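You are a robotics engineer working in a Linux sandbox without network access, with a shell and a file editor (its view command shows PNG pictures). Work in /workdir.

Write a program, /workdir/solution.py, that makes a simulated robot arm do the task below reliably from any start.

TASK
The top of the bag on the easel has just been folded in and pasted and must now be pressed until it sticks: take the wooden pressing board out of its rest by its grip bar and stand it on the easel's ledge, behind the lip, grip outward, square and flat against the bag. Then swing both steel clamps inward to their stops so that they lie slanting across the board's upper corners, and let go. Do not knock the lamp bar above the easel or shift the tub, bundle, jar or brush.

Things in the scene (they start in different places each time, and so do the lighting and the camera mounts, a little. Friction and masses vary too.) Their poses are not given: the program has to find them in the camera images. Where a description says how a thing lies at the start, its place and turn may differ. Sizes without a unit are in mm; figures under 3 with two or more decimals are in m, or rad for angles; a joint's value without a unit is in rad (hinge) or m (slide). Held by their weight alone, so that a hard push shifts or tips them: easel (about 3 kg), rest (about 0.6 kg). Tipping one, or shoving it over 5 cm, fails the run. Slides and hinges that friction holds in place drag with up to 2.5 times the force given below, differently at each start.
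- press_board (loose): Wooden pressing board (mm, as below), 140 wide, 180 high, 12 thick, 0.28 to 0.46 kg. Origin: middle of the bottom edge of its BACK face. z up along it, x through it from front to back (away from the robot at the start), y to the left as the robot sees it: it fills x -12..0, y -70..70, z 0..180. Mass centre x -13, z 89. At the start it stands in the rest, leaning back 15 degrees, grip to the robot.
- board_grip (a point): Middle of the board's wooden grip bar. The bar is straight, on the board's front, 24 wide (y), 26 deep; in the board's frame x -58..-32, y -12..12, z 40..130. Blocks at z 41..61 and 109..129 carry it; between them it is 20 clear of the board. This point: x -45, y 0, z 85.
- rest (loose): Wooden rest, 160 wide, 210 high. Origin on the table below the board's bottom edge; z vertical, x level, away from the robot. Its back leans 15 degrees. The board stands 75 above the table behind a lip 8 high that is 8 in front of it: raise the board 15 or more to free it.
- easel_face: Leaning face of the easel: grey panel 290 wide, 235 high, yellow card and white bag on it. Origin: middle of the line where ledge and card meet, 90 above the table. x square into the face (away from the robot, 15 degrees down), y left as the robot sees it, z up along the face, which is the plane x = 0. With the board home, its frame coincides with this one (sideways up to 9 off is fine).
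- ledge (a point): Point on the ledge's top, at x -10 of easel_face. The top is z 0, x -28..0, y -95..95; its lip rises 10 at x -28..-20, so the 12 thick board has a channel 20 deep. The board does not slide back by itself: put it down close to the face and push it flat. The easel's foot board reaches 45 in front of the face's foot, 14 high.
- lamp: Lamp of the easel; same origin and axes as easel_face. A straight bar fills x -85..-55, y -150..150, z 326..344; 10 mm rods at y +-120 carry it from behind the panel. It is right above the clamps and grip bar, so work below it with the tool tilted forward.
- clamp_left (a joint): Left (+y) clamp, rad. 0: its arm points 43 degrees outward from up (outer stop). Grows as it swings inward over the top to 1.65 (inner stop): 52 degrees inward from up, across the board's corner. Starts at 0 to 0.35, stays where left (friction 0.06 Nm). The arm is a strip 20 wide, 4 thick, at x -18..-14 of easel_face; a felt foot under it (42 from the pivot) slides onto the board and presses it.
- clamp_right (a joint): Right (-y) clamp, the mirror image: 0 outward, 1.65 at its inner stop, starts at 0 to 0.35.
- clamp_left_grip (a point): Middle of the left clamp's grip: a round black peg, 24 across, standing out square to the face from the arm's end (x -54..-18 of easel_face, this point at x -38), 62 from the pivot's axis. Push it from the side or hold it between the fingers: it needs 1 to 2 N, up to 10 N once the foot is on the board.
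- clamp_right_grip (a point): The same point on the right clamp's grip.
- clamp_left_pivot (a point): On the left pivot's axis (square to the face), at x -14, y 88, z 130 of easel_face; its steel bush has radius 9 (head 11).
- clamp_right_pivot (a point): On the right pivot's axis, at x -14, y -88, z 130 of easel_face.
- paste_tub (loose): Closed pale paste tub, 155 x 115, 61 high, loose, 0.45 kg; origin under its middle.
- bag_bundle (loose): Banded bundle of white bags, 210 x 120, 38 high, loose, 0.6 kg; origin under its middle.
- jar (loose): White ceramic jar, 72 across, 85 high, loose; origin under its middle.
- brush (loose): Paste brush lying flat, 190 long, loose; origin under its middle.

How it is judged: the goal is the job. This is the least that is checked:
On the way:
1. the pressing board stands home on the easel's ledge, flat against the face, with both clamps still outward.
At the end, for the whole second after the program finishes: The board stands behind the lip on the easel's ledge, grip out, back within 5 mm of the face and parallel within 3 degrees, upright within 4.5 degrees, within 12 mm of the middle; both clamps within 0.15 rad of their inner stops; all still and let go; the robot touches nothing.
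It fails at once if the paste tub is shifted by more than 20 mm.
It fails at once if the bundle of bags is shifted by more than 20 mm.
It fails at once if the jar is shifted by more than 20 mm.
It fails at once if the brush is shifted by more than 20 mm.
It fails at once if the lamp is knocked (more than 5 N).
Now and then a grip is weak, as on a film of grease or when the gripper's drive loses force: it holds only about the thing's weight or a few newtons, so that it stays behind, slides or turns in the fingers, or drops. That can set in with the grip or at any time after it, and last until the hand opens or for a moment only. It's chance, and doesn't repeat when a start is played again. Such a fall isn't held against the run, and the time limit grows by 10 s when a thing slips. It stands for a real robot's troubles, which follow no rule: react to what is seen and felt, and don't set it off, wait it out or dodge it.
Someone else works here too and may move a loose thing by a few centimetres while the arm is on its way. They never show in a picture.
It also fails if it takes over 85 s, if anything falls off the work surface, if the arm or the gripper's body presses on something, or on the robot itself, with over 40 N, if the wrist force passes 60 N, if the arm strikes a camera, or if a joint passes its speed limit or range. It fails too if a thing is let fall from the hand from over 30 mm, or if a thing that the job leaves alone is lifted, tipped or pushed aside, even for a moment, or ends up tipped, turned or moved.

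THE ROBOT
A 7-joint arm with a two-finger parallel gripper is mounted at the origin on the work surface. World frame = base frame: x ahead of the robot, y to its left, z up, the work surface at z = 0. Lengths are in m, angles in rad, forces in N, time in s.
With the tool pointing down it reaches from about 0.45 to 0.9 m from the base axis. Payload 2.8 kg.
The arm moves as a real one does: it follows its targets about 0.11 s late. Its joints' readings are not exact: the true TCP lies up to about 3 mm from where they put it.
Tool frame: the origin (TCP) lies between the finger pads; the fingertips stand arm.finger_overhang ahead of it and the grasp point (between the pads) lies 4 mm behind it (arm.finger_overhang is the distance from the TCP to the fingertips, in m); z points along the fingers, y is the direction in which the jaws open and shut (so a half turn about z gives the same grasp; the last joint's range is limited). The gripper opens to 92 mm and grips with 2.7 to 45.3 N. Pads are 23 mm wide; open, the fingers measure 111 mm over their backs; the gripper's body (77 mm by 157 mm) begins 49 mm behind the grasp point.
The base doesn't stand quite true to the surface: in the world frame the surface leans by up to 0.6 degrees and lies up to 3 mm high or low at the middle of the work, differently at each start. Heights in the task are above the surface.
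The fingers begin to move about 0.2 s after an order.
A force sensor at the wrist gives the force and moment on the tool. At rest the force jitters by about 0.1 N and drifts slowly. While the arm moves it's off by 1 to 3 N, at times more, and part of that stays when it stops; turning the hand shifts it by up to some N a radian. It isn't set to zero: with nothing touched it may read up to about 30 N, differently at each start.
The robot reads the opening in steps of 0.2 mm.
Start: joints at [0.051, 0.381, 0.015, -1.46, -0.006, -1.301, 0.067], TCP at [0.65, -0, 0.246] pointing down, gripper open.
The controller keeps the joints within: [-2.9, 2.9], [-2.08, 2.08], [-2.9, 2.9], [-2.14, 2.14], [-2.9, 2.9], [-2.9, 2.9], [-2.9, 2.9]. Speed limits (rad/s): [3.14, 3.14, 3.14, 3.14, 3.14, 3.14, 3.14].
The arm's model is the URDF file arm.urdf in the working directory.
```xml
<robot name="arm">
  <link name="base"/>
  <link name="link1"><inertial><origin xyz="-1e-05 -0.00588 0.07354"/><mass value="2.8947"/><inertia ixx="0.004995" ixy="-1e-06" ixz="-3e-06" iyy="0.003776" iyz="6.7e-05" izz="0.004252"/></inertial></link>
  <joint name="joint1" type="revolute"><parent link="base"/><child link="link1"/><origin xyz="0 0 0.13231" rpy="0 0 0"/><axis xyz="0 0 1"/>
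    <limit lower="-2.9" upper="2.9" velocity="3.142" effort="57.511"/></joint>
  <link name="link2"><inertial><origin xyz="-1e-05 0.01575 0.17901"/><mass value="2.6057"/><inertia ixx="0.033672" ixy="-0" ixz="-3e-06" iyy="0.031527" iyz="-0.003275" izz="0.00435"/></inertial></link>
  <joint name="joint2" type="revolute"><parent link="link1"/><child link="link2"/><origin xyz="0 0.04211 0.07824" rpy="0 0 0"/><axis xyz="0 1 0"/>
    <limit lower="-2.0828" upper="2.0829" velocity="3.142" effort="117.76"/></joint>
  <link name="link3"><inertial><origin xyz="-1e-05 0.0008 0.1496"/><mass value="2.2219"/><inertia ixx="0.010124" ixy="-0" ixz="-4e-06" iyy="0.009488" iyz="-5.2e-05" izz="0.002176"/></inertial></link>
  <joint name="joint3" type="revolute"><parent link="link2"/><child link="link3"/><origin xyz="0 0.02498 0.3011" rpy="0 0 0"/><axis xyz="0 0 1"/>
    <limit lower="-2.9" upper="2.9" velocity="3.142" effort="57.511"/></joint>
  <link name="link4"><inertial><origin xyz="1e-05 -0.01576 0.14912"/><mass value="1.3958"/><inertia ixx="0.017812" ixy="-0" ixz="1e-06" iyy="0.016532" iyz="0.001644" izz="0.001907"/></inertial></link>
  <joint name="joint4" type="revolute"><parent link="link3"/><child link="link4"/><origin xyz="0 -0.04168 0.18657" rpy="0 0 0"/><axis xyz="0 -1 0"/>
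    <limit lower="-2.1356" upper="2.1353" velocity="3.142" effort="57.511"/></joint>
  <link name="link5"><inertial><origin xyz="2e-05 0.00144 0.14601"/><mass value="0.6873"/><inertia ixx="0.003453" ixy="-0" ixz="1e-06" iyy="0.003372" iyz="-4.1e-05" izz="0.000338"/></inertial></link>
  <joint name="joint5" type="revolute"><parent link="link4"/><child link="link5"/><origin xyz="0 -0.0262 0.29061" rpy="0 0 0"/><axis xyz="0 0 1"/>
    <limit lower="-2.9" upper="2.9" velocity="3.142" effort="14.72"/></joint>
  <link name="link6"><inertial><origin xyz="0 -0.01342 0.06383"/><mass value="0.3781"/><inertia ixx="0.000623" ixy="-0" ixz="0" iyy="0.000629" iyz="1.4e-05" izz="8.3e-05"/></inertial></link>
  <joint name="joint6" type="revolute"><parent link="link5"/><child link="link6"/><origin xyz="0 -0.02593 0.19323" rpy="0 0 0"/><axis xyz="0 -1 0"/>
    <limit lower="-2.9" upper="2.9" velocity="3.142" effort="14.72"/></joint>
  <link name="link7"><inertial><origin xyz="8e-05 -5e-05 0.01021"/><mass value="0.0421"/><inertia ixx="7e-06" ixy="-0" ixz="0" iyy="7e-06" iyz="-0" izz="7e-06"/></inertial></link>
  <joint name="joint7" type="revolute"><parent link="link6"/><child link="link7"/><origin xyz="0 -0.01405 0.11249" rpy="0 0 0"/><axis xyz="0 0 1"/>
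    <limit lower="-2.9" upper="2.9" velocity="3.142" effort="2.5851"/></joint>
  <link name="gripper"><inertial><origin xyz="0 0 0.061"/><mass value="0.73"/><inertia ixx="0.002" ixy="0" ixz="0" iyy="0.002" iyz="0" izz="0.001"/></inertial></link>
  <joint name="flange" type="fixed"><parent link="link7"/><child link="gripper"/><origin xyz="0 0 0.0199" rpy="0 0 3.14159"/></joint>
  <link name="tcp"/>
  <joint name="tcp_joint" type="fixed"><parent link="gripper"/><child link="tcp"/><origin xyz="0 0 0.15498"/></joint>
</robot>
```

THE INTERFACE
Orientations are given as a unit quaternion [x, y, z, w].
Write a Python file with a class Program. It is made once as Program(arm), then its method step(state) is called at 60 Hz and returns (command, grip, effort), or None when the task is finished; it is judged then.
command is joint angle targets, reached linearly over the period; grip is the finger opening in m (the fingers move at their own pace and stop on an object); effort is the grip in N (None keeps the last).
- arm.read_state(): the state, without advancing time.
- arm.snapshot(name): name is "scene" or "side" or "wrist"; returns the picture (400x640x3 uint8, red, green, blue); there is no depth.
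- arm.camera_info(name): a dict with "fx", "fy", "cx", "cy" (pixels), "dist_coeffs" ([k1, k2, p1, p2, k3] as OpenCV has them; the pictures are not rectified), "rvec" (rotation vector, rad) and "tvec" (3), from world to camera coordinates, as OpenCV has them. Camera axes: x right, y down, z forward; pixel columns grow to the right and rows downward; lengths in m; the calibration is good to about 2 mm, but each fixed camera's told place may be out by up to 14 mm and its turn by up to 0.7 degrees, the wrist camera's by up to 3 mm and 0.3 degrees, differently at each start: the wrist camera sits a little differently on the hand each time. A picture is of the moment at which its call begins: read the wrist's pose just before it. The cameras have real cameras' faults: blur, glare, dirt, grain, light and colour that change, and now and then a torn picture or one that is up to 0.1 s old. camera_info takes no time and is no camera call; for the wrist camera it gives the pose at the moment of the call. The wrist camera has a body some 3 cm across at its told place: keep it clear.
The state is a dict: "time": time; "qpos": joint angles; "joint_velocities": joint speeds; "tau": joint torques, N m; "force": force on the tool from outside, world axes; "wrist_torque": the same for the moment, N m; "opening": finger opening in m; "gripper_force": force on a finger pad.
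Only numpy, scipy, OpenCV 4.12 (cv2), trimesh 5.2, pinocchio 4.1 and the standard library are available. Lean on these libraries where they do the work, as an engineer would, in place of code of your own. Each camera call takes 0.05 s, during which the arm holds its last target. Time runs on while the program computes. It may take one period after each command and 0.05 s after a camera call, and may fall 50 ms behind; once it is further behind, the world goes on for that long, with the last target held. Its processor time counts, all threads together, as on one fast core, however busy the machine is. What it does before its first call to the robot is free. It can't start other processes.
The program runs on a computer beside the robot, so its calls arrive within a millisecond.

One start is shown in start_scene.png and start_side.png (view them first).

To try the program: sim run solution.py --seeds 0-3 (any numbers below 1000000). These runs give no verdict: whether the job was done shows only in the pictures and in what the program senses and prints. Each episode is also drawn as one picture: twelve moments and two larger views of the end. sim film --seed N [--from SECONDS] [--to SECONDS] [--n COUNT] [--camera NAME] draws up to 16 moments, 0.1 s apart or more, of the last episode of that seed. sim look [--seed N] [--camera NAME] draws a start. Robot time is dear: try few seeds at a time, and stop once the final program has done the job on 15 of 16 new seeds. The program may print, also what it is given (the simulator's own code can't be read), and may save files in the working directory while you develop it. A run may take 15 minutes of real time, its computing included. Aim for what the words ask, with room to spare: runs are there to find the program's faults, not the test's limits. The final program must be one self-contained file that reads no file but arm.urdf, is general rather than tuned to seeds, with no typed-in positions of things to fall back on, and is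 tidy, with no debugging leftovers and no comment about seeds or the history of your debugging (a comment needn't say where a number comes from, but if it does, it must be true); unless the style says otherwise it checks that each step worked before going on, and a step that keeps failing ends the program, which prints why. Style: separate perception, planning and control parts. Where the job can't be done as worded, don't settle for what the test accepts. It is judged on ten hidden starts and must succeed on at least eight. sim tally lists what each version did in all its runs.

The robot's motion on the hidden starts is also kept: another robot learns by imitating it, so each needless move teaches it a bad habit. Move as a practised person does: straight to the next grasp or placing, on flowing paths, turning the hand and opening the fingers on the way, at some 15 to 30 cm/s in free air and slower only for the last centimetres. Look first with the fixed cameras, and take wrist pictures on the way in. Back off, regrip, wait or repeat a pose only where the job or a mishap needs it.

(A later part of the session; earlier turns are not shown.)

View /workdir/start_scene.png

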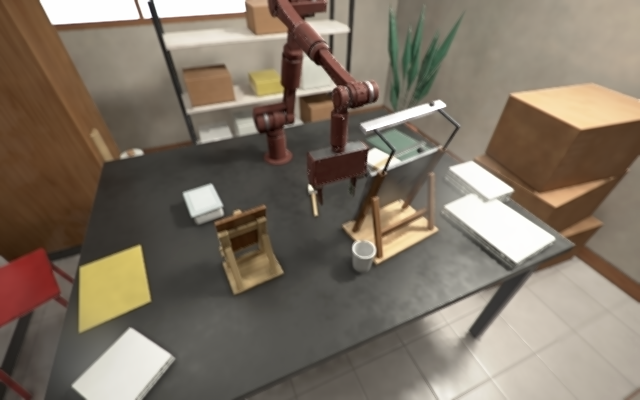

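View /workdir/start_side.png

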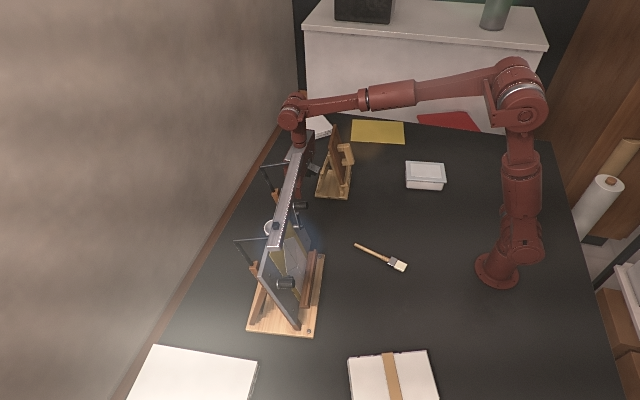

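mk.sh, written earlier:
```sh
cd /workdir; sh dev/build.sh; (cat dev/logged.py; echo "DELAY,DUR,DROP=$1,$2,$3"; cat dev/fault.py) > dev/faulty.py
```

```bash
cd /workdir && cat solution.py | head -700
```

```bash
cd /workdir && wc -l src/*; cat dev/logger.py; cat dev/mk.sh; cat dev/ana.py; sim tally
```

```text
"""Stand the pressing board on the easel and swing both clamps over it.

Parts: geometry (shapes of the things), perception (box models fitted to colour edges),
planning (tool poses and paths), control (smooth motion, force sensing) and the task itself.
"""
from collections import deque
from dataclasses import dataclass
from itertools import product
from pathlib import Path

import cv2
import numpy as np
import pinocchio as pin
from scipy import ndimage
from scipy.interpolate import BSpline

cv2.setNumThreads(1)

MM = 1e-3
DEG = np.pi / 180
TICK = 1 / 60


# ======================================================================== geometry

def frame(xyz=(0, 0, 0), yaw=0.0, pitch=0.0, roll=0.0):
    pose = np.eye(4)
    pose[:3, :3] = pin.rpy.rpyToMatrix(float(roll), float(pitch), float(yaw))
    pose[:3, 3] = xyz
    return pose


def shift(x=0.0, y=0.0, z=0.0):
    """A translation given in mm."""
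    return frame(np.array([x, y, z]) * MM)


def apply(pose, points):
    return np.asarray(points) @ pose[:3, :3].T + pose[:3, 3]


def grid(*axes):
    return np.array(list(product(*axes)), float)


def inverse(pose):
    return np.linalg.inv(pose)


def twisted(twist):
    """The rigid motion of a shift (first three numbers) and a rotation vector (last three)."""
    pose = np.eye(4)
    pose[:3, :3] = pin.exp3(np.asarray(twist[3:], float))
    pose[:3, 3] = twist[:3]
    return pose


def moved(pose, x=0.0, y=0.0, z=0.0, axes=np.eye(4)):
    """The pose shifted by so many mm along the axes of the world or of another frame."""
    return frame(axes[:3, :3] @ [x, y, z] * MM) @ pose


def twist_of(pose):
    return np.r_[pose[:3, 3], pin.log3(pose[:3, :3])]


LEAN = 15 * DEG
FACE_ON_EASEL = frame((0, 0, 90 * MM), pitch=LEAN)   # the easel's own frame lies on the table
BOARD_ON_REST = frame((0, 0, 75 * MM), pitch=LEAN)
BAR_WIDTH = 24 * MM
PIVOT_Y, PIVOT_Z, CLAMP_ARM, PEG_RADIUS = 88.0, 130.0, 62.0, 12.0   # mm
CLAMP_OUTWARD, CLAMP_STOP = 43 * DEG, 1.65
LEFT, RIGHT = 1, -1

TABLE, PALE, BROWN, GREY, YELLOW, WHITE, MASK = range(7)   # colours; edges against MASK aren't used


@dataclass
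class Box:
    pose: np.ndarray
    half: np.ndarray
    colour: int
    outlined: bool = True     # False: it only hides other things


def box(x, y, z, colour, parent=np.eye(4), outlined=True):
    """A box from its extents in mm."""
    span = np.array([x, y, z], float) * MM
    return Box(parent @ frame(span.mean(1)), np.abs(span[:, 1] - span[:, 0]) / 2, colour, outlined)


def strut(foot, head, y, thickness, colour):
    """A beam between two (x, z) points in mm."""
    run = np.subtract(head, foot)
    parent = shift(foot[0], 0, foot[1]) @ frame(pitch=np.arctan2(*run))
    return box((-thickness / 2, thickness / 2), y, (0, np.hypot(*run)), colour, parent)


def placed(boxes, pose, outlined=True):
    return [Box(pose @ b.pose, b.half, b.colour, b.outlined and outlined) for b in boxes]


def peg_centre(side, angle):
    """(y, z) of a clamp's peg on the easel's face, in mm."""
    lean = CLAMP_OUTWARD - angle
    return side * (PIVOT_Y + CLAMP_ARM * np.sin(lean)), PIVOT_Z + CLAMP_ARM * np.cos(lean)


def clamp_boxes(side, angle):
    """A clamp in the frame of the easel's face, wide enough for any angle near this one."""
    arm = shift(0, side * PIVOT_Y, PIVOT_Z) @ frame(roll=-side * (CLAMP_OUTWARD - angle))
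    return [box((-26, 0), (-13, 13), (-13, 13), MASK, arm, False),
            box((-19, -13), (-16, 16), (0, 74), MASK, arm, False),
            box((-55, -18), (-22, 22), (49, 75), MASK, arm, False)]


def hand_boxes(opening):
    """The hand in the tool frame, a little too large."""
    gap = opening / MM / 2
    parts = [box((-39, 14), (-82, 82), (-135, -64), MASK, outlined=False)]
    for side in (LEFT, RIGHT):
        parts += [box((-13, 13), (side * (gap - 2), side * (gap + 9)), (-20, 10), MASK, outlined=False),
                  box((-13, 13), (side * (gap - 2), side * (gap + 14)), (-50, -20), MASK, outlined=False),
                  box((-14, 14), (side * (gap - 2), side * (gap + 40)), (-65, -47), MASK, outlined=False)]
    return parts


BOARD = [box((-12, 0), (-70, 70), (0, 180), BROWN),
         box((-58, -32), (-12, 12), (40, 130), PALE),
         box((-32, -12), (-11.5, 11.5), (41, 61), PALE),
         box((-32, -12), (-11.5, 11.5), (109, 129), PALE)]

REST_FOOT = box((-31, 100), (-80, 80), (0, 10), PALE)
REST = [REST_FOOT,
        box((-27, 0), (-75, 75), (-10, 0), PALE, BOARD_ON_REST),
        box((-27, -20), (-75, 75), (0, 8), PALE, BOARD_ON_REST),
        box((0, 12), (-50, 50), (110, 135), PALE, BOARD_ON_REST)]
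for _side in (LEFT, RIGHT):
    REST += [box((0, 14), (_side * 50, _side * 70), (-65, 140), PALE, BOARD_ON_REST),
             strut((90, 8), (38, 140), (_side * 53, _side * 67), 12, PALE)]

EASEL_FOOT = box((-46, 157), (-145, 145), (0, 14), PALE)
LAMP = box((-85, -55), (-150, 150), (326, 344), WHITE, FACE_ON_EASEL)
EASEL = [EASEL_FOOT, LAMP,
         box((2, 14), (-145, 145), (-10, 234), GREY, FACE_ON_EASEL),
         box((0, 2), (-80, 80), (0, 225), YELLOW, FACE_ON_EASEL),
         box((-0.3, 0.3), (-60, 60), (0, 118), WHITE, FACE_ON_EASEL),
         box((-0.3, 0.3), (-42.4, 42.4), (-42.4, 42.4), WHITE,
             FACE_ON_EASEL @ shift(z=118) @ frame(roll=45 * DEG)),
         box((-28, 2), (-95, 95), (-13, 0), BROWN, FACE_ON_EASEL),
         box((-28, -20), (-95, 95), (0, 10), BROWN, FACE_ON_EASEL),
         box((106, 116), (-112, 112), (62, 84), BROWN)]
for _side in (LEFT, RIGHT):
    EASEL += [box((14, 31), (_side * 110, _side * 130), (-78, 246), BROWN, FACE_ON_EASEL),
              strut((139, 12), (74, 215), (_side * 111, _side * 129), 16, BROWN)]

RESTING_BOARD = placed(BOARD, BOARD_ON_REST)

POINT_DOWN = np.diag([1.0, -1.0, -1.0, 1.0])
GRIP_ON_BOARD = shift(-45, 0, 92)     # where the fingers hold the bar
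GRIP_TILT = 50 * DEG                  # of the fingers below the board's normal: the elbow's range needs it


def tool_at(x, y, z, tilt, skew=0.0):
    """Tool pose with the grasp point at (x, y, z) mm and the fingers tilted down from the x axis."""
    return shift(x, y, z) @ frame(yaw=skew, pitch=tilt - np.pi / 2) @ POINT_DOWN @ shift(z=4)


GRASP = GRIP_ON_BOARD @ tool_at(0, 0, 0, GRIP_TILT)    # the tool in the board's frame


# ======================================================================== perception

class Picture:
    """A rectified picture with its camera's pose, and the pose and velocity that the hand had."""
    _maps = {}

    def __init__(self, image, info, tool, velocity, opening):
        self.K = np.array([[info["fx"], 0, info["cx"]], [0, info["fy"], info["cy"]], [0, 0, 1]])
        key = (self.K.tobytes(), np.asarray(info["dist_coeffs"]).tobytes())
        if key not in self._maps:
            self._maps[key] = cv2.initUndistortRectifyMap(
                self.K, np.asarray(info["dist_coeffs"], float), None, self.K, image.shape[1::-1], cv2.CV_16SC2)
        self.rgb = cv2.remap(image, *self._maps[key], cv2.INTER_LINEAR,
                             borderMode=cv2.BORDER_REPLICATE).astype(np.float32)
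        self.view = twisted(np.r_[np.ravel(info["tvec"]), np.ravel(info["rvec"])])
        self.eye = inverse(self.view)[:3, 3]
        self.tool, self.velocity = tool, velocity
        self.hidden_by = placed(hand_boxes(opening), tool)

    def project(self, points):
        """Pixels and depths of world points."""
        local = apply(self.view, points)
        depth = np.maximum(local[..., 2], 1e-3)
        return local[..., :2] / depth[..., None] * self.K.diagonal()[:2] + self.K[:2, 2], depth

    def contains(self, pixels, margin):
        return np.all((pixels > margin) & (pixels < np.array(self.rgb.shape[1::-1]) - 1 - margin), -1)

    def sample(self, pixels):
        """Colours at an array of pixels."""
        flat = np.ascontiguousarray(pixels, np.float32).reshape(pixels.shape[0], -1, 2)
        colours = cv2.remap(self.rgb, flat, None, cv2.INTER_LINEAR, borderMode=cv2.BORDER_REPLICATE)
        return colours.reshape(*pixels.shape[:-1], 3)


WARMTH = np.array([0.35, 0.65, -1.0], np.float32)     # yellowness from relative red, green and blue
BRIGHTNESS = np.array([0.3, 0.5, 0.2], np.float32)
REDNESS = np.array([0.7, -1.2, 0.5], np.float32)      # tells brown wood from the yellow card
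DARK_LEVEL = 14.0                                     # keeps the grain of dark parts from counting


def colour_steps():
    """For each pair of colours, the mix of channels that rises from the second to the first (0: unknown)."""
    warm = np.isin(np.arange(MASK + 1), (PALE, BROWN, YELLOW)).astype(np.float32)
    steps = (warm[:, None] - warm[None])[..., None] * WARMTH
    steps[BROWN, YELLOW], steps[YELLOW, BROWN] = REDNESS, -REDNESS
    return steps


COLOUR_STEPS = colour_steps()


def first_hits(eye, targets, boxes, shrink=0.0):
    """For rays from the eye through the targets: the first box hit (-1: none) and how far along (target: 1)."""
    poses = np.array([b.pose for b in boxes], np.float32)
    half = np.maximum(np.array([b.half for b in boxes], np.float32) - shrink, 1e-5)
    origin = np.einsum("bji,bj->bi", poses[:, :3, :3], np.float32(eye) - poses[:, :3, 3])
    rays = poses[:, :3, :3].transpose(0, 2, 1) @ np.float32(targets - eye).T
    rate = 1 / np.where(np.abs(rays) < 1e-9, np.float32(1e-9), rays)
    middle, reach = -origin[..., None] * rate, half[..., None] * np.abs(rate)
    enter, leave = (middle - reach).max(1), (middle + reach).min(1)
    enter[(enter > leave) | (enter < 0)] = np.inf
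    along = enter.min(0)
    return np.where(np.isfinite(along), enter.argmin(0), -1), along


class Model:
    """A thing made of boxes, with points spread along their edges."""

    def __init__(self, boxes, spacing):
        self.boxes, self.spacing = boxes, spacing
        points, tangents = [], []
        for b in (b for b in boxes if b.outlined):
            for axis in range(3):
                count = int(round(2 * b.half[axis] / spacing))
                others = [(axis + 1) % 3, (axis + 2) % 3]
                corners = {tuple(np.where(b.half[others] > 0.5 * MM, signs, -1))
                           for signs in ((1, 1), (1, -1), (-1, 1), (-1, -1))}
                for corner in sorted(corners):
                    local = np.zeros((count, 3))
                    local[:, axis] = (2 * (np.arange(count) + 0.5) / max(count, 1) - 1) * b.half[axis]
                    local[:, others] = corner * b.half[others]
                    points.append(apply(b.pose, local))
                    tangents.append(np.tile(b.pose[:3, axis], (count, 1)))
        self.points, self.tangents = np.vstack(points), np.vstack(tangents)


class Edges:
    """The colour edges that a model at a given pose should show in a picture."""

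    def __init__(self, model, pose, picture, others):
        self.picture = picture
        points, tangents = apply(pose, model.points), model.tangents @ pose[:3, :3].T
        boxes = placed(model.boxes, pose) + list(others) + picture.hidden_by
        pixels, depth = picture.project(points)
        keep = picture.contains(pixels, 5) & (depth > 0.03)
        keep[keep] = first_hits(picture.eye, points[keep], boxes, 0.3 * MM)[1] > 1 - 1.5 * MM / depth[keep]
        points, tangents, pixels, depth = points[keep], tangents[keep], pixels[keep], depth[keep]

        across = np.cross(tangents, points - picture.eye)
        across *= (2 * depth / picture.K[0, 0] / np.linalg.norm(across, axis=1))[:, None]
        colours = np.array([b.colour for b in boxes] + [TABLE])
        hits = first_hits(picture.eye, np.vstack([points + across, points - across]), boxes)[0]
        ahead, behind = colours[hits].reshape(2, -1)
        keep = (ahead != behind) & (ahead != MASK) & (behind != MASK)
        self.points, self.pixels = points[keep], pixels[keep]
        self.step = COLOUR_STEPS[ahead[keep], behind[keep]]
        self.signed = self.step.any(1)
        self.tolerance = 1.1 + 0.4 * MM * picture.K[0, 0] / depth[keep]

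        along = picture.project(self.points + MM * tangents[keep])[0] - self.pixels
        stretch = np.maximum(np.linalg.norm(along, axis=1), 1e-9)
        self.along = along / stretch[:, None]
        self.weight = np.where(self.signed, 1.0, 0.6) * np.minimum(stretch * model.spacing / MM / 7, 2)
        normal = self.along[:, ::-1] * [1, -1]
        outward = picture.project(self.points + across[keep])[0] - self.pixels
        self.normal = normal * np.where((normal * outward).sum(1) < 0, -1, 1)[:, None]

    def __len__(self):
        return len(self.points)

    def jacobian(self, pose):
        """Pixels that each edge moves along its normal per unit twist of the thing's frame."""
        pull = np.stack([((self.picture.project(self.points + 1e-4 * axis)[0] - self.pixels)
                          * self.normal).sum(1) / 1e-4 for axis in pose[:3, :3].T], 1)
        return np.hstack([pull, np.cross(apply(inverse(pose), self.points), pull)])

    def strength(self, reach):
        """How much the picture looks like each edge, at every pixel within reach along its normal."""
        offsets = np.arange(-reach - 3, reach + 4, dtype=np.float32)
        line = np.float32(self.pixels[:, None] + self.normal[:, None] * offsets[:, None])
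        profile = sum(self.picture.sample(line + np.float32(k * self.along[:, None]))
                      for k in (-3.2, -1.6, 0, 1.6, 3.2)) / 5
        slope = ndimage.gaussian_filter1d(profile, 1.1, axis=1, order=1)
        level = ndimage.uniform_filter1d(profile, 31, axis=1, mode="nearest") + DARK_LEVEL
        slope = (slope / level)[:, 3:-3]
        bright = np.abs(slope @ BRIGHTNESS)
        hue = np.einsum("ndc,nc->nd", slope, self.step)
        credit = 3 * ndimage.uniform_filter1d(hue, 3, axis=1) + 0.015
        return np.where(self.signed[:, None], np.maximum(0.7 * hue + np.minimum(0.6 * bright, credit), 0),
                        0.5 * bright + 0.3 * np.abs(slope @ WARMTH) + 0.3 * np.abs(slope @ REDNESS))


@dataclass
class Fit:
    pose: np.ndarray
    support: float          # share of the expected edges that were found
    count: float            # how many were expected
    covariance: np.ndarray  # of its twist


HALF_STRENGTH = 0.035
TRIALS = np.random.default_rng(0).normal(size=(3, 1200, 6)).astype(np.float32)


def search_pose(model, pose, picture, spread, others=()):
    """Try many poses around a guess (spread: standard deviations of its twist); return the best one."""
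    edges = Edges(model, pose, picture, others)
    if len(edges) < 8:
        return pose
    gain = np.float32(edges.jacobian(pose) * spread)
    scale = float(np.median(np.linalg.norm(gain, axis=1)))
    reach = int(np.clip(3.5 * scale, 5, 110))
    strength = edges.strength(reach)
    strength = strength / (strength + HALF_STRENGTH)
    rows = np.arange(len(edges)) * strength.shape[1] + reach
    best = np.zeros((1, 6), np.float32)
    for noise, size in zip(TRIALS, (1.15, 0.35, 0.12)):
        blur = max(0.22 * size * scale, 0.7)
        soft = ndimage.maximum_filter1d(strength, 2 * int(blur / 2) + 1, axis=1)
< truncated lines 342-421 >
...es, 0)
        rows, columns = np.nonzero(score == ndimage.maximum_filter(score, 11))
        order = np.argsort(-score[rows, columns])[:count]
        return [frame((self.XS[i], self.YS[j], 0), yaws[turn[i, j]]) @ frame(-plate.pose[:3, 3] * [1, 1, 0])
                for i, j in zip(rows[order], columns[order])]


def find_on_table(model, guesses, pictures, others=(), across=10):
    """Test rough guesses against the fixed cameras' pictures; return the best one, refined."""
    spread = spread_of(across, across, 4, 0.3, 0.3, 4)
    best = None
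    for guess in guesses:
        fits = [locate(model, guess, picture, spread, others) for picture in pictures]
        counts = np.array([f.count for f in fits]) + 1e-6
        supports = np.array([f.support for f in fits])
        trust = counts * supports ** 4 + 1e-9
        twist = np.average([twist_of(inverse(guess) @ f.pose) for f in fits], 0, trust)
        fit = Fit(guess @ twisted(twist * [1, 1, 0, 0, 0, 1]),
                  supports @ counts / (counts.sum() + 15), counts.sum(), np.diag(spread ** 2))
        if best is None or fit.support > best.support:
            best = fit
    return best


def lying_boards(picture, centre, count):
    """Rough poses, best first, of a board that lies or leans grip upward near a point of the table."""
    cell, margin, pad = 6 * MM, 8, 34
    xs, ys = (c + cell * np.arange(-n - pad, n + pad + 1) for c, n in zip(centre, (40, 55)))
    layers = []
    for height in np.arange(0, 0.2, 2 * cell):
        pixels = picture.project(np.stack(np.meshgrid(xs, ys, [height], indexing="ij"), -1)[:, :, 0])[0]
        warmth = np.log(picture.sample(pixels) + DARK_LEVEL) @ WARMTH
        layers.append(cv2.GaussianBlur(np.float32(warmth), (0, 0), 0.7))
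    rim = np.vstack([grid((-12,), (-70, 70), np.linspace(15, 165, 7)), grid((-12,), np.linspace(-55, 55, 5), (0, 180))])
    inward = -margin * np.sign(rim - [0, 0, 90]) * (np.abs(rim - [0, 0, 90]) == [0, 70, 90])

    def layer_at(point):
        i, j = np.rint(point[:2] / cell).astype(int) + pad
        return layers[int(round(max(point[2], 0) / (2 * cell)))][i:i + len(xs) - 2 * pad, j:j + len(ys) - 2 * pad]

    turns = [frame(yaw=yaw * DEG, pitch=lean * DEG) for yaw in range(-180, 180, 10) for lean in (25, 42, 58, 74, 90)]
    scores = np.array([sum(np.clip(layer_at(a) - layer_at(b), -0.15, 0.15) for a, b in
                           zip(apply(turn, (rim + inward) * MM), apply(turn, (rim - inward) * MM)))
                       for turn in turns]).reshape(36, 5, len(xs) - 2 * pad, -1)
    peaks = np.argwhere(scores == ndimage.maximum_filter(scores, (3, 1, 7, 7), mode=("wrap",) + ("nearest",) * 3))
    peaks = peaks[np.argsort(-scores[tuple(peaks.T)])[:count]]
    return [frame((xs[i + pad], ys[j + pad], 0)) @ turns[5 * yaw + lean] for yaw, lean, i, j in peaks]


def clutter_boxes(picture, known):
    """Boxes around whatever lies on the table between the robot and the stands, other than the known boxes."""
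    cell = 4 * MM
    xs, ys = np.arange(0.14, 0.66, cell), np.arange(-0.56, 0.52, cell)
    points = np.stack(np.meshgrid(xs, ys, [0.0], indexing="ij"), -1)[:, :, 0]
    pixels = picture.project(points)[0]
    shade = cv2.GaussianBlur(np.log(picture.sample(pixels) @ BRIGHTNESS + DARK_LEVEL), (0, 0), 1.2)
    slope = np.hypot(*np.gradient(shade))
    larger = [Box(b.pose, b.half + 0.022, MASK) for b in known + picture.hidden_by]
    open_view = first_hits(picture.eye, points.reshape(-1, 3), larger)[0].reshape(slope.shape) < 0
    marks = (slope > max(0.075, 5 * np.median(slope))) & open_view & picture.contains(pixels, 2)
    marks = cv2.morphologyEx(np.uint8(marks), cv2.MORPH_CLOSE, np.ones((5, 5)))
    boxes = [box((660, 950), (-500, 500), (0, 90), MASK)]     # not looked at: taken as occupied
    for contour in cv2.findContours(marks, cv2.RETR_EXTERNAL, cv2.CHAIN_APPROX_SIMPLE)[0]:
        (j, i), (width, length), angle = cv2.minAreaRect(contour)
        if max(width, length) * cell > 0.04:
            height = 0.025 if min(width, length) * cell < 0.075 else 0.07
            boxes.append(Box(frame((xs[0] + i * cell, ys[0] + j * cell, height / 2), -angle * DEG),
                             np.array([length * cell, width * cell, height]) / 2, MASK))
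    return boxes


class Track:
    """Kalman filter on the pose of a thing that stands on the table and that someone may move."""
    AT_FIRST = spread_of(10, 10, 4, 0.4, 0.4, 2)
    DRIFT = spread_of(1.0, 1.0, 1.0, 0.12, 0.12, 0.25)       # the errors change from view to view
    NOISE = spread_of(0.8, 0.8, 1.0, 0.3, 0.3, 0.3)
    MOVE = spread_of(30, 30, 0, 0, 0, 8)
    PICTURE_AGE = 0.04

    def __init__(self, pose):
        self.pose, self.covariance = pose, np.diag(self.AT_FIRST ** 2)
        self.agreeing = 0         # how many of the latest sightings agree

    @property
    def confirmed(self):
        return self.agreeing > 1

    def add(self, fit, picture):
        """Take in a fit. It counts little in the direction in which the camera moved: the picture may be old."""
        linear, angular = picture.velocity[:3], picture.velocity[3:]
        sweep = linear + np.cross(angular, fit.pose[:3, 3] - picture.tool[:3, 3])
        lag = self.PICTURE_AGE * np.r_[sweep @ fit.pose[:3, :3], angular @ fit.pose[:3, :3]]
        noise = fit.covariance + np.diag(self.NOISE ** 2) + np.outer(lag, lag)
        surprise = twist_of(inverse(self.pose) @ fit.pose)
        self.covariance = self.covariance + np.diag(self.DRIFT ** 2)
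        if surprise @ np.linalg.solve(self.covariance + noise, surprise) > 20:
            self.covariance, self.agreeing = self.covariance + np.diag(self.MOVE ** 2), 0
        gain = self.covariance @ np.linalg.inv(self.covariance + noise)
        self.pose = self.pose @ twisted(gain @ surprise)
        self.covariance = self.covariance - gain @ self.covariance
        self.agreeing += 1

    def miss(self):
        self.agreeing = min(self.agreeing, 1)


def clamp_angle(picture, face, side):
    """The angle at which a clamp's black peg best fits the picture, or None if it can't be made out."""
    angles = np.arange(-0.1, CLAMP_STOP + 0.15, 0.02)
    centres = np.stack([np.full_like(angles, -54), *peg_centre(side, angles)], 1) * MM
    around = np.linspace(0, 2 * np.pi, 24, endpoint=False)
    radial = np.stack([0 * around, np.cos(around), np.sin(around)], 1)
    sight = apply(inverse(face), picture.eye) - centres
    far_side = sight @ radial.T < 0
    rim = centres[:, None] + PEG_RADIUS * MM * radial
    flank = np.cross(sight, [1, 0, 0])
    flank /= np.linalg.norm(flank, axis=1, keepdims=True)
    depths = np.linspace(3, 31, 6)[:, None] * MM * [1, 0, 0]
    points = np.concatenate([rim] + [centres[:, None] + s * PEG_RADIUS * MM * flank[:, None] + depths
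                                     for s in (1, -1)], 1)
    outward = np.concatenate([np.broadcast_to(radial, rim.shape)]
                             + [np.repeat(s * flank[:, None], len(depths), 1) for s in (1, -1)], 1)
    usable = np.concatenate([far_side, np.ones((len(angles), 2 * len(depths)), bool)], 1)
    world = apply(face, points)
    usable &= picture.contains(picture.project(world)[0], 8)
    usable &= first_hits(picture.eye, world.reshape(-1, 3), picture.hidden_by)[1].reshape(usable.shape) > 1
    inside, outside = (np.log(picture.sample(picture.project(apply(face, points + d * MM * outward))[0])
                              + DARK_LEVEL) for d in (-2.5, 2.5))
    contrast = np.tanh((outside - inside) @ (3 * WARMTH + BRIGHTNESS))
    score = ndimage.gaussian_filter1d((contrast * usable).sum(1) / (usable.sum(1) + 4), 1.5)
    return float(angles[score.argmax()]) if score.max() > 0.17 else None


class Vision:
    """Takes the pictures and keeps what is known of where things are."""
    SURE, FAIR, ENOUGH_EDGES = 0.78, 0.58, 28       # support of a fit; edges that it must rest on

    def __init__(self, arm, kinematics):
        self.arm, self.kinematics = arm, kinematics
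        self.far_easel, self.far_rest = Model(EASEL, 0.022), Model(REST + RESTING_BOARD, 0.016)
        self.near_easel, self.near_rest = Model(EASEL, 0.01), Model(REST + RESTING_BOARD, 0.009)
        self.standing_board = Model(RESTING_BOARD, 0.006)
        self.loose_board = Model(placed(BOARD, inverse(GRIP_ON_BOARD)), 0.005)
        self.easel = self.rest = None       # the rest is tracked by the board in it
        self.overview = None
        self.clamps = {LEFT: 0.17, RIGHT: 0.17}

    @property
    def face(self):
        return self.easel.pose @ FACE_ON_EASEL

    @property
    def seat(self):
        """The board's place in the rest."""
        return self.rest.pose @ BOARD_ON_REST

    def clamp_boxes(self):
        return placed(sum((clamp_boxes(*clamp) for clamp in self.clamps.items()), []), self.face)

    def stands(self):
        return placed(EASEL, self.easel.pose) + self.clamp_boxes() + placed(REST, self.rest.pose)

    def clutter(self):
        return clutter_boxes(*self.overview)

    def take(self, camera):
        state, info = self.arm.read_state(), self.arm.camera_info(camera)
        tool = self.kinematics.tool(state["qpos"])
        velocity = self.kinematics.jacobian(state["qpos"]) @ state["joint_velocities"]
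        return Picture(self.arm.snapshot(camera), info, tool, velocity, state["opening"])

    def survey(self):
        """Find the easel and the rest with the fixed cameras; False if either wasn't found."""
        pictures = [self.take("scene"), self.take("side")]
        table, yaws = TableMap(pictures), np.arange(-40, 41, 8) * DEG
        easel = find_on_table(self.far_easel, table.plates(EASEL_FOOT, yaws, 4), pictures)
        beside = [guess for guess in table.plates(REST_FOOT, yaws, 40)
                  if np.linalg.norm(guess[:2, 3] - easel.pose[:2, 3]) > EASEL_FOOT.half[1] + REST_FOOT.half[1]]
        rest = find_on_table(self.far_rest, beside[:6], pictures, placed(EASEL, easel.pose))
        self.easel, self.rest = Track(easel.pose), Track(rest.pose)
        self.overview = pictures[1], self.stands() + placed(BOARD, self.seat)
        return min(easel.support, rest.support) > 0.35

    def survey_easel(self):
        """Find the easel anew with the fixed cameras when the wrist camera has lost it."""
        pictures = [self.take("scene"), self.take("side")]
        rough = find_on_table(self.far_easel, [self.easel.pose], pictures, across=22)
        fit = find_on_table(self.far_easel, [rough.pose, self.easel.pose], pictures)
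        if fit.support > 0.35:
            self.easel = Track(fit.pose)

    def best_of(self, fits):
        """The best of a lazy series of fits, ending it at the first sure one; None if none is fair."""
        best = None
        for fit in fits:
            if fit.count > self.ENOUGH_EDGES and fit.support > (best.support + 0.03 if best else self.FAIR):
                best = fit
                if fit.support > self.SURE:
                    break
        return best

    def see_easel(self, picture, board=None):
        """Update the easel from a wrist picture (board: its pose, if in the way); return the face as pictured."""
        others = self.clamp_boxes() + (placed(BOARD, board) if board is not None else [])

        def fits():
            near = spread_of(6, 6, 4, 0.5, 0.5, 1.5)
            yield locate(self.near_easel, self.easel.pose, picture, near, others)
            for across, turn in ((14, 3), (26, 6)):
                rough = search_pose(self.near_easel, self.easel.pose, picture,
                                    spread_of(across, across, 1.5, 0.2, 0.2, turn), others)
                yield locate(self.near_easel, rough, picture, near, others)

        fit = self.best_of(fits())
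        if fit is None:
            self.easel.miss()
            return None
        self.easel.add(fit, picture)
        return fit.pose @ FACE_ON_EASEL

    def see_resting_board(self, picture):
        """Update the board in its rest from a wrist picture; False if it wasn't seen."""
        def fits():
            for across, turn in ((10, 3), (28, 7)):
                rough = locate(self.near_rest, self.rest.pose, picture, spread_of(across, across, 3, 0.3, 0.3, turn))
                yield locate(self.standing_board, rough.pose, picture, spread_of(4, 5, 4, 0.5, 0.7, 1.5),
                             placed(REST, rough.pose))

        fit = self.best_of(fits())
        if fit is None:
            self.rest.miss()
            return False
        self.rest.add(fit, picture)
        return True

    def see_board(self, picture, searches):
        """The board's pose from searches around (guess, spread) pairs; None if it isn't seen."""
        others = self.stands()
        fit = self.best_of(locate(self.loose_board, guess @ GRIP_ON_BOARD, picture, spread, others)
                           for guess, spread in searches)
        return fit and fit.pose @ inverse(GRIP_ON_BOARD)

    def see_held_board(self, picture, hold, anywhere=False):
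        """The board's pose in the tool frame, sought near hold or at any turn; None if it isn't seen."""
        board = picture.tool @ hold
        turns = (0, 12, -12, *range(24, 110, 12)) if anywhere else (0,)
        slipped = [(board @ GRIP_ON_BOARD @ frame(pitch=turn * DEG) @ shift(z=-12) @ inverse(GRIP_ON_BOARD),
                    spread_of(5, 1.5, 12, 0.7, 7, 0.7)) for turn in turns]
        board = self.see_board(picture, [(board, spread_of(2, 2, 3, 0.7, 2, 0.7)), *slipped])
        return None if board is None else inverse(picture.tool) @ board

    def see_board_near(self, picture, guess):
        return self.see_board(picture, [(guess, spread_of(4, 4, 4, 1.5, 2, 1.5)), (guess, spread_of(9, 9, 9, 4, 4, 4))])

    def see_board_home(self, picture, face):
        return self.see_board(picture, [(face, spread_of(2, 5, 2, 0.7, 0.8, 1))])

    def find_board(self, picture, centre):
        """The board wherever it has come to lie: on one of the stands, or on the table around centre."""
        def searches():
            spread = spread_of(8, 8, 8, 3, 5, 3)
            yield from ((guess, spread) for guess in (self.seat, self.face))
            for guess in lying_boards(picture, centre, 30):
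                rough = search_pose(self.loose_board, guess @ GRIP_ON_BOARD, picture, spread_of(7, 8, 8, 4, 7, 4), stands)
                yield rough @ inverse(GRIP_ON_BOARD), spread_of(4, 3, 3, 2, 3, 2)

        stands = self.stands()
        return self.see_board(picture, searches())


# ======================================================================== planning

FULL_OPENING, APPROACH_OPENING, CLAMP_OPENING = 0.092, 0.064, 0.060
TURN_RADIUS = 0.22            # m of path that one radian of turning counts for


def to_vector(tool):
    """(x, y, z, roll, pitch, yaw) of a tool pose; the angles are zero when it points down."""
    return np.r_[tool[:3, 3], pin.rpy.matrixToRpy((tool @ POINT_DOWN)[:3, :3])]
```

```text
   23 src/0_head.py
  148 src/1_geom.py
  519 src/2_perc.py
  226 src/3_plan.py
  162 src/4_ctrl.py
  530 src/5_task.py
 1608 total


import pickle as _pk, time as _t
np.set_printoptions(precision=1,suppress=True,linewidth=170)
_P=Program
class _Arm:
    def __init__(s,arm,log): s.a=arm;s.log=log;s.finger_overhang=arm.finger_overhang
    def read_state(s): return s.a.read_state()
    def camera_info(s,c): return s.a.camera_info(c)
    def snapshot(s,c):
        st=s.a.read_state();i=s.a.camera_info(c);im=s.a.snapshot(c);s.log['pics'].append((c,st,i,im));return im
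_locate=locate
_LOG={'pics':[],'ticks':[],'fits':[],'notes':[]}
def locate(model,guess,picture,spread,others=()):
    f=_locate(model,guess,picture,spread,others);_LOG['fits'].append((len(_LOG['pics'])-1,getattr(model,'name','?'),guess,f.pose,f.support,f.count,np.sqrt(f.covariance.diagonal())));return f
class Program(_P):
    def __init__(s,arm):
        for v in _LOG.values():v.clear()
        super().__init__(_Arm(arm,_LOG))
        for k,v in vars(s.vision).items():
            if isinstance(v,Model):v.name=k
    def note(s,t):
        _LOG['notes'].append((s.robot.time,t));super().note(t)
    def step(s,st):
        r=None
        try:
            r=super().step(st);return r
        finally:
            _LOG['ticks'].append((st,r))
            if r is None or len(_LOG['ticks'])%600==0 and False:
                _LOG['face']=s.vision.face;n=f'/workdir/data/run_{_t.time():.2f}.pkl';_pk.dump(_LOG,open(n,'wb'));print(n)
_ca=clamp_angle
def clamp_angle(p,f,s):
    a=_ca(p,f,s);print('      angle',s,a and round(a,2));return a
_sa=stands_at
def stands_at(place,board,slack=1.0):
    r=_sa(place,board,slack)
    import sys;n=sys._getframe(1).f_code.co_name
    if n in('push_flat','board_is_home') or not r and n[0]!='<':print('      ',n,r,twist_of(inverse(place)@board)*np.r_[[1e3]*3,[57]*3])
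    return r
cd /workdir; sh dev/build.sh; (cat dev/logged.py; echo "DELAY,DUR,DROP=$1,$2,$3"; cat dev/fault.py) > dev/faulty.py
from common import *
def load(n): return pickle.load(open(n if n.endswith('pkl') else sorted(glob.glob(f'/workdir/data/*{n}*'))[-1],'rb'))
K=Kinematics()
def plot(series,t,out,notes=()):
    Wd=1800;ims=[]
    for name,Y in series:
        Y=np.asarray(Y,float).reshape(len(t),-1);im=np.full((220,Wd,3),255,'u1');lo,hi=Y.min(),Y.max()+1e-9
        X=((t-t[0])/(t[-1]-t[0])*(Wd-1)).astype(int)
        for s in range(int(t[0])+1,int(t[-1])+1):
            x=int((s-t[0])/(t[-1]-t[0])*Wd);cv2.line(im,(x,0),(x,220),(220,220,220));cv2.putText(im,str(s),(x,215),0,.4,(0,0,0))
        z=int(210-200*(0-lo)/(hi-lo));cv2.line(im,(0,z),(Wd,z),(200,200,200))
        for y,c in zip(Y.T,[(0,0,255),(0,160,0),(255,0,0),(0,0,0)]):cv2.polylines(im,[np.c_[X,210-200*(y-lo)/(hi-lo)].astype(np.int32)],False,c)
        cv2.putText(im,f'{name} [{lo:.3g},{hi:.3g}]',(5,15),0,.5,(0,0,0));ims.append(im)
    cv2.imwrite(out,np.vstack(ims))
def traces(L,out,t0=0,t1=99):
    T=[x for x in L['ticks'] if x[1] and t0<=x[0]['time']<=t1];t=np.array([s['time'] for s,_ in T]);F=L['face'][:3,:3]
    P=np.array([K.tool(s['qpos'])[:3,3] for s,_ in T]);C=np.array([K.tool(c[0])[:3,3] for _,c in T])
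    f=np.array([s['force'] for s,_ in T]);f=(f-L['ticks'][0][0]['force'])@F
    plot([('force(face)',f),('speed',[K.speed(s['qpos'],s['joint_velocities']) for s,_ in T]),('pos',(P-L['face'][:3,3])@F*1000),('cmd-pos',np.clip((C-P)@F*1000,-8,8)),('open,gf',[(s['opening']*1000,s['gripper_force']) for s,_ in T]),('torque',np.array([s['wrist_torque']-L['ticks'][0][0]['wrist_torque'] for s,_ in T])@F)],t,out)
def fits(L):
    for k,n,g,p,s,c,sg in L['fits']:
        cam,st=L['pics'][k][:2]
        if cam!='wrist':continue
        v=show(p)
        if n in('gripped_board','loose_board') and st['gripper_force']>10: v=show(inverse(K.tool(st['qpos'])@inverse(GRASP)@GRIP_ON_BOARD)@p)
        print('%2d %5.2f v%.2f %-15s'%(k,st['time'],K.speed(st['qpos'],st['joint_velocities']),n),v,'%.2f %3d'%(s,c),sg*np.r_[[1e3]*3,[57]*3])
def sheet(L,out,ks=None,cols=4):
    V=Vision(None,K);ims=[]
    for k,(cam,st,i,im) in enumerate(L['pics']):
        if (ks is None and cam!='wrist') or (ks is not None and k not in ks):continue
        p=pic_of(st,i,im);last={n:P for kk,n,g,P,s,c,sg in L['fits'] if kk==k and hasattr(V,n)}
        o=draw(p,[(getattr(V,n),P,()) for n,P in last.items()],1);cv2.putText(o,'%d %.1f'%(k,st['time']),(5,20),0,.7,(0,255,255),2);ims.append(o)
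    mont(ims,cols,out)
if __name__=='__main__':
    L=load(sys.argv[1]);fits(L);traces(L,'/workdir/pics/a.png',*map(float,sys.argv[2:]));sheet(L,'/workdir/pics/b.png')
version 1, dev/dump.py: 2 runs, on seeds 0-1; peak wrist force 0 N, highest fall 0 mm, largest shift of a thing to be left alone 0 mm
version 2, dev/survey.py: 1 runs, on seeds 0; peak wrist force 1 N, highest fall 0 mm, largest shift of a thing to be left alone 0 mm
version 3, dev/dump.py: 14 runs, on seeds 2-15; peak wrist force 0 N, highest fall 0 mm, largest shift of a thing to be left alone 0 mm
version 4, dev/logged.py: 2 runs, on seeds 0-1; peak wrist force 13 N, highest fall 26 mm, largest shift of a thing to be left alone 20 mm
version 5, dev/logged.py: 6 runs, on seeds 2-7; peak wrist force 30 N, highest fall 3 mm, largest shift of a thing to be left alone 0 mm
version 6, dev/logged.py: 3 runs, on seeds 2-4; peak wrist force 11 N, highest fall 0 mm, largest shift of a thing to be left alone 0 mm
version 7, dev/faulty.py: 1 runs, on seeds 5; peak wrist force 10 N, highest fall 92 mm, largest shift of a thing to be left alone 75 mm
version 8, dev/faulty.py: 1 runs, on seeds 1; peak wrist force 8 N, highest fall 208 mm, largest shift of a thing to be left alone 113 mm
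The program as it stands hasn't run.
```

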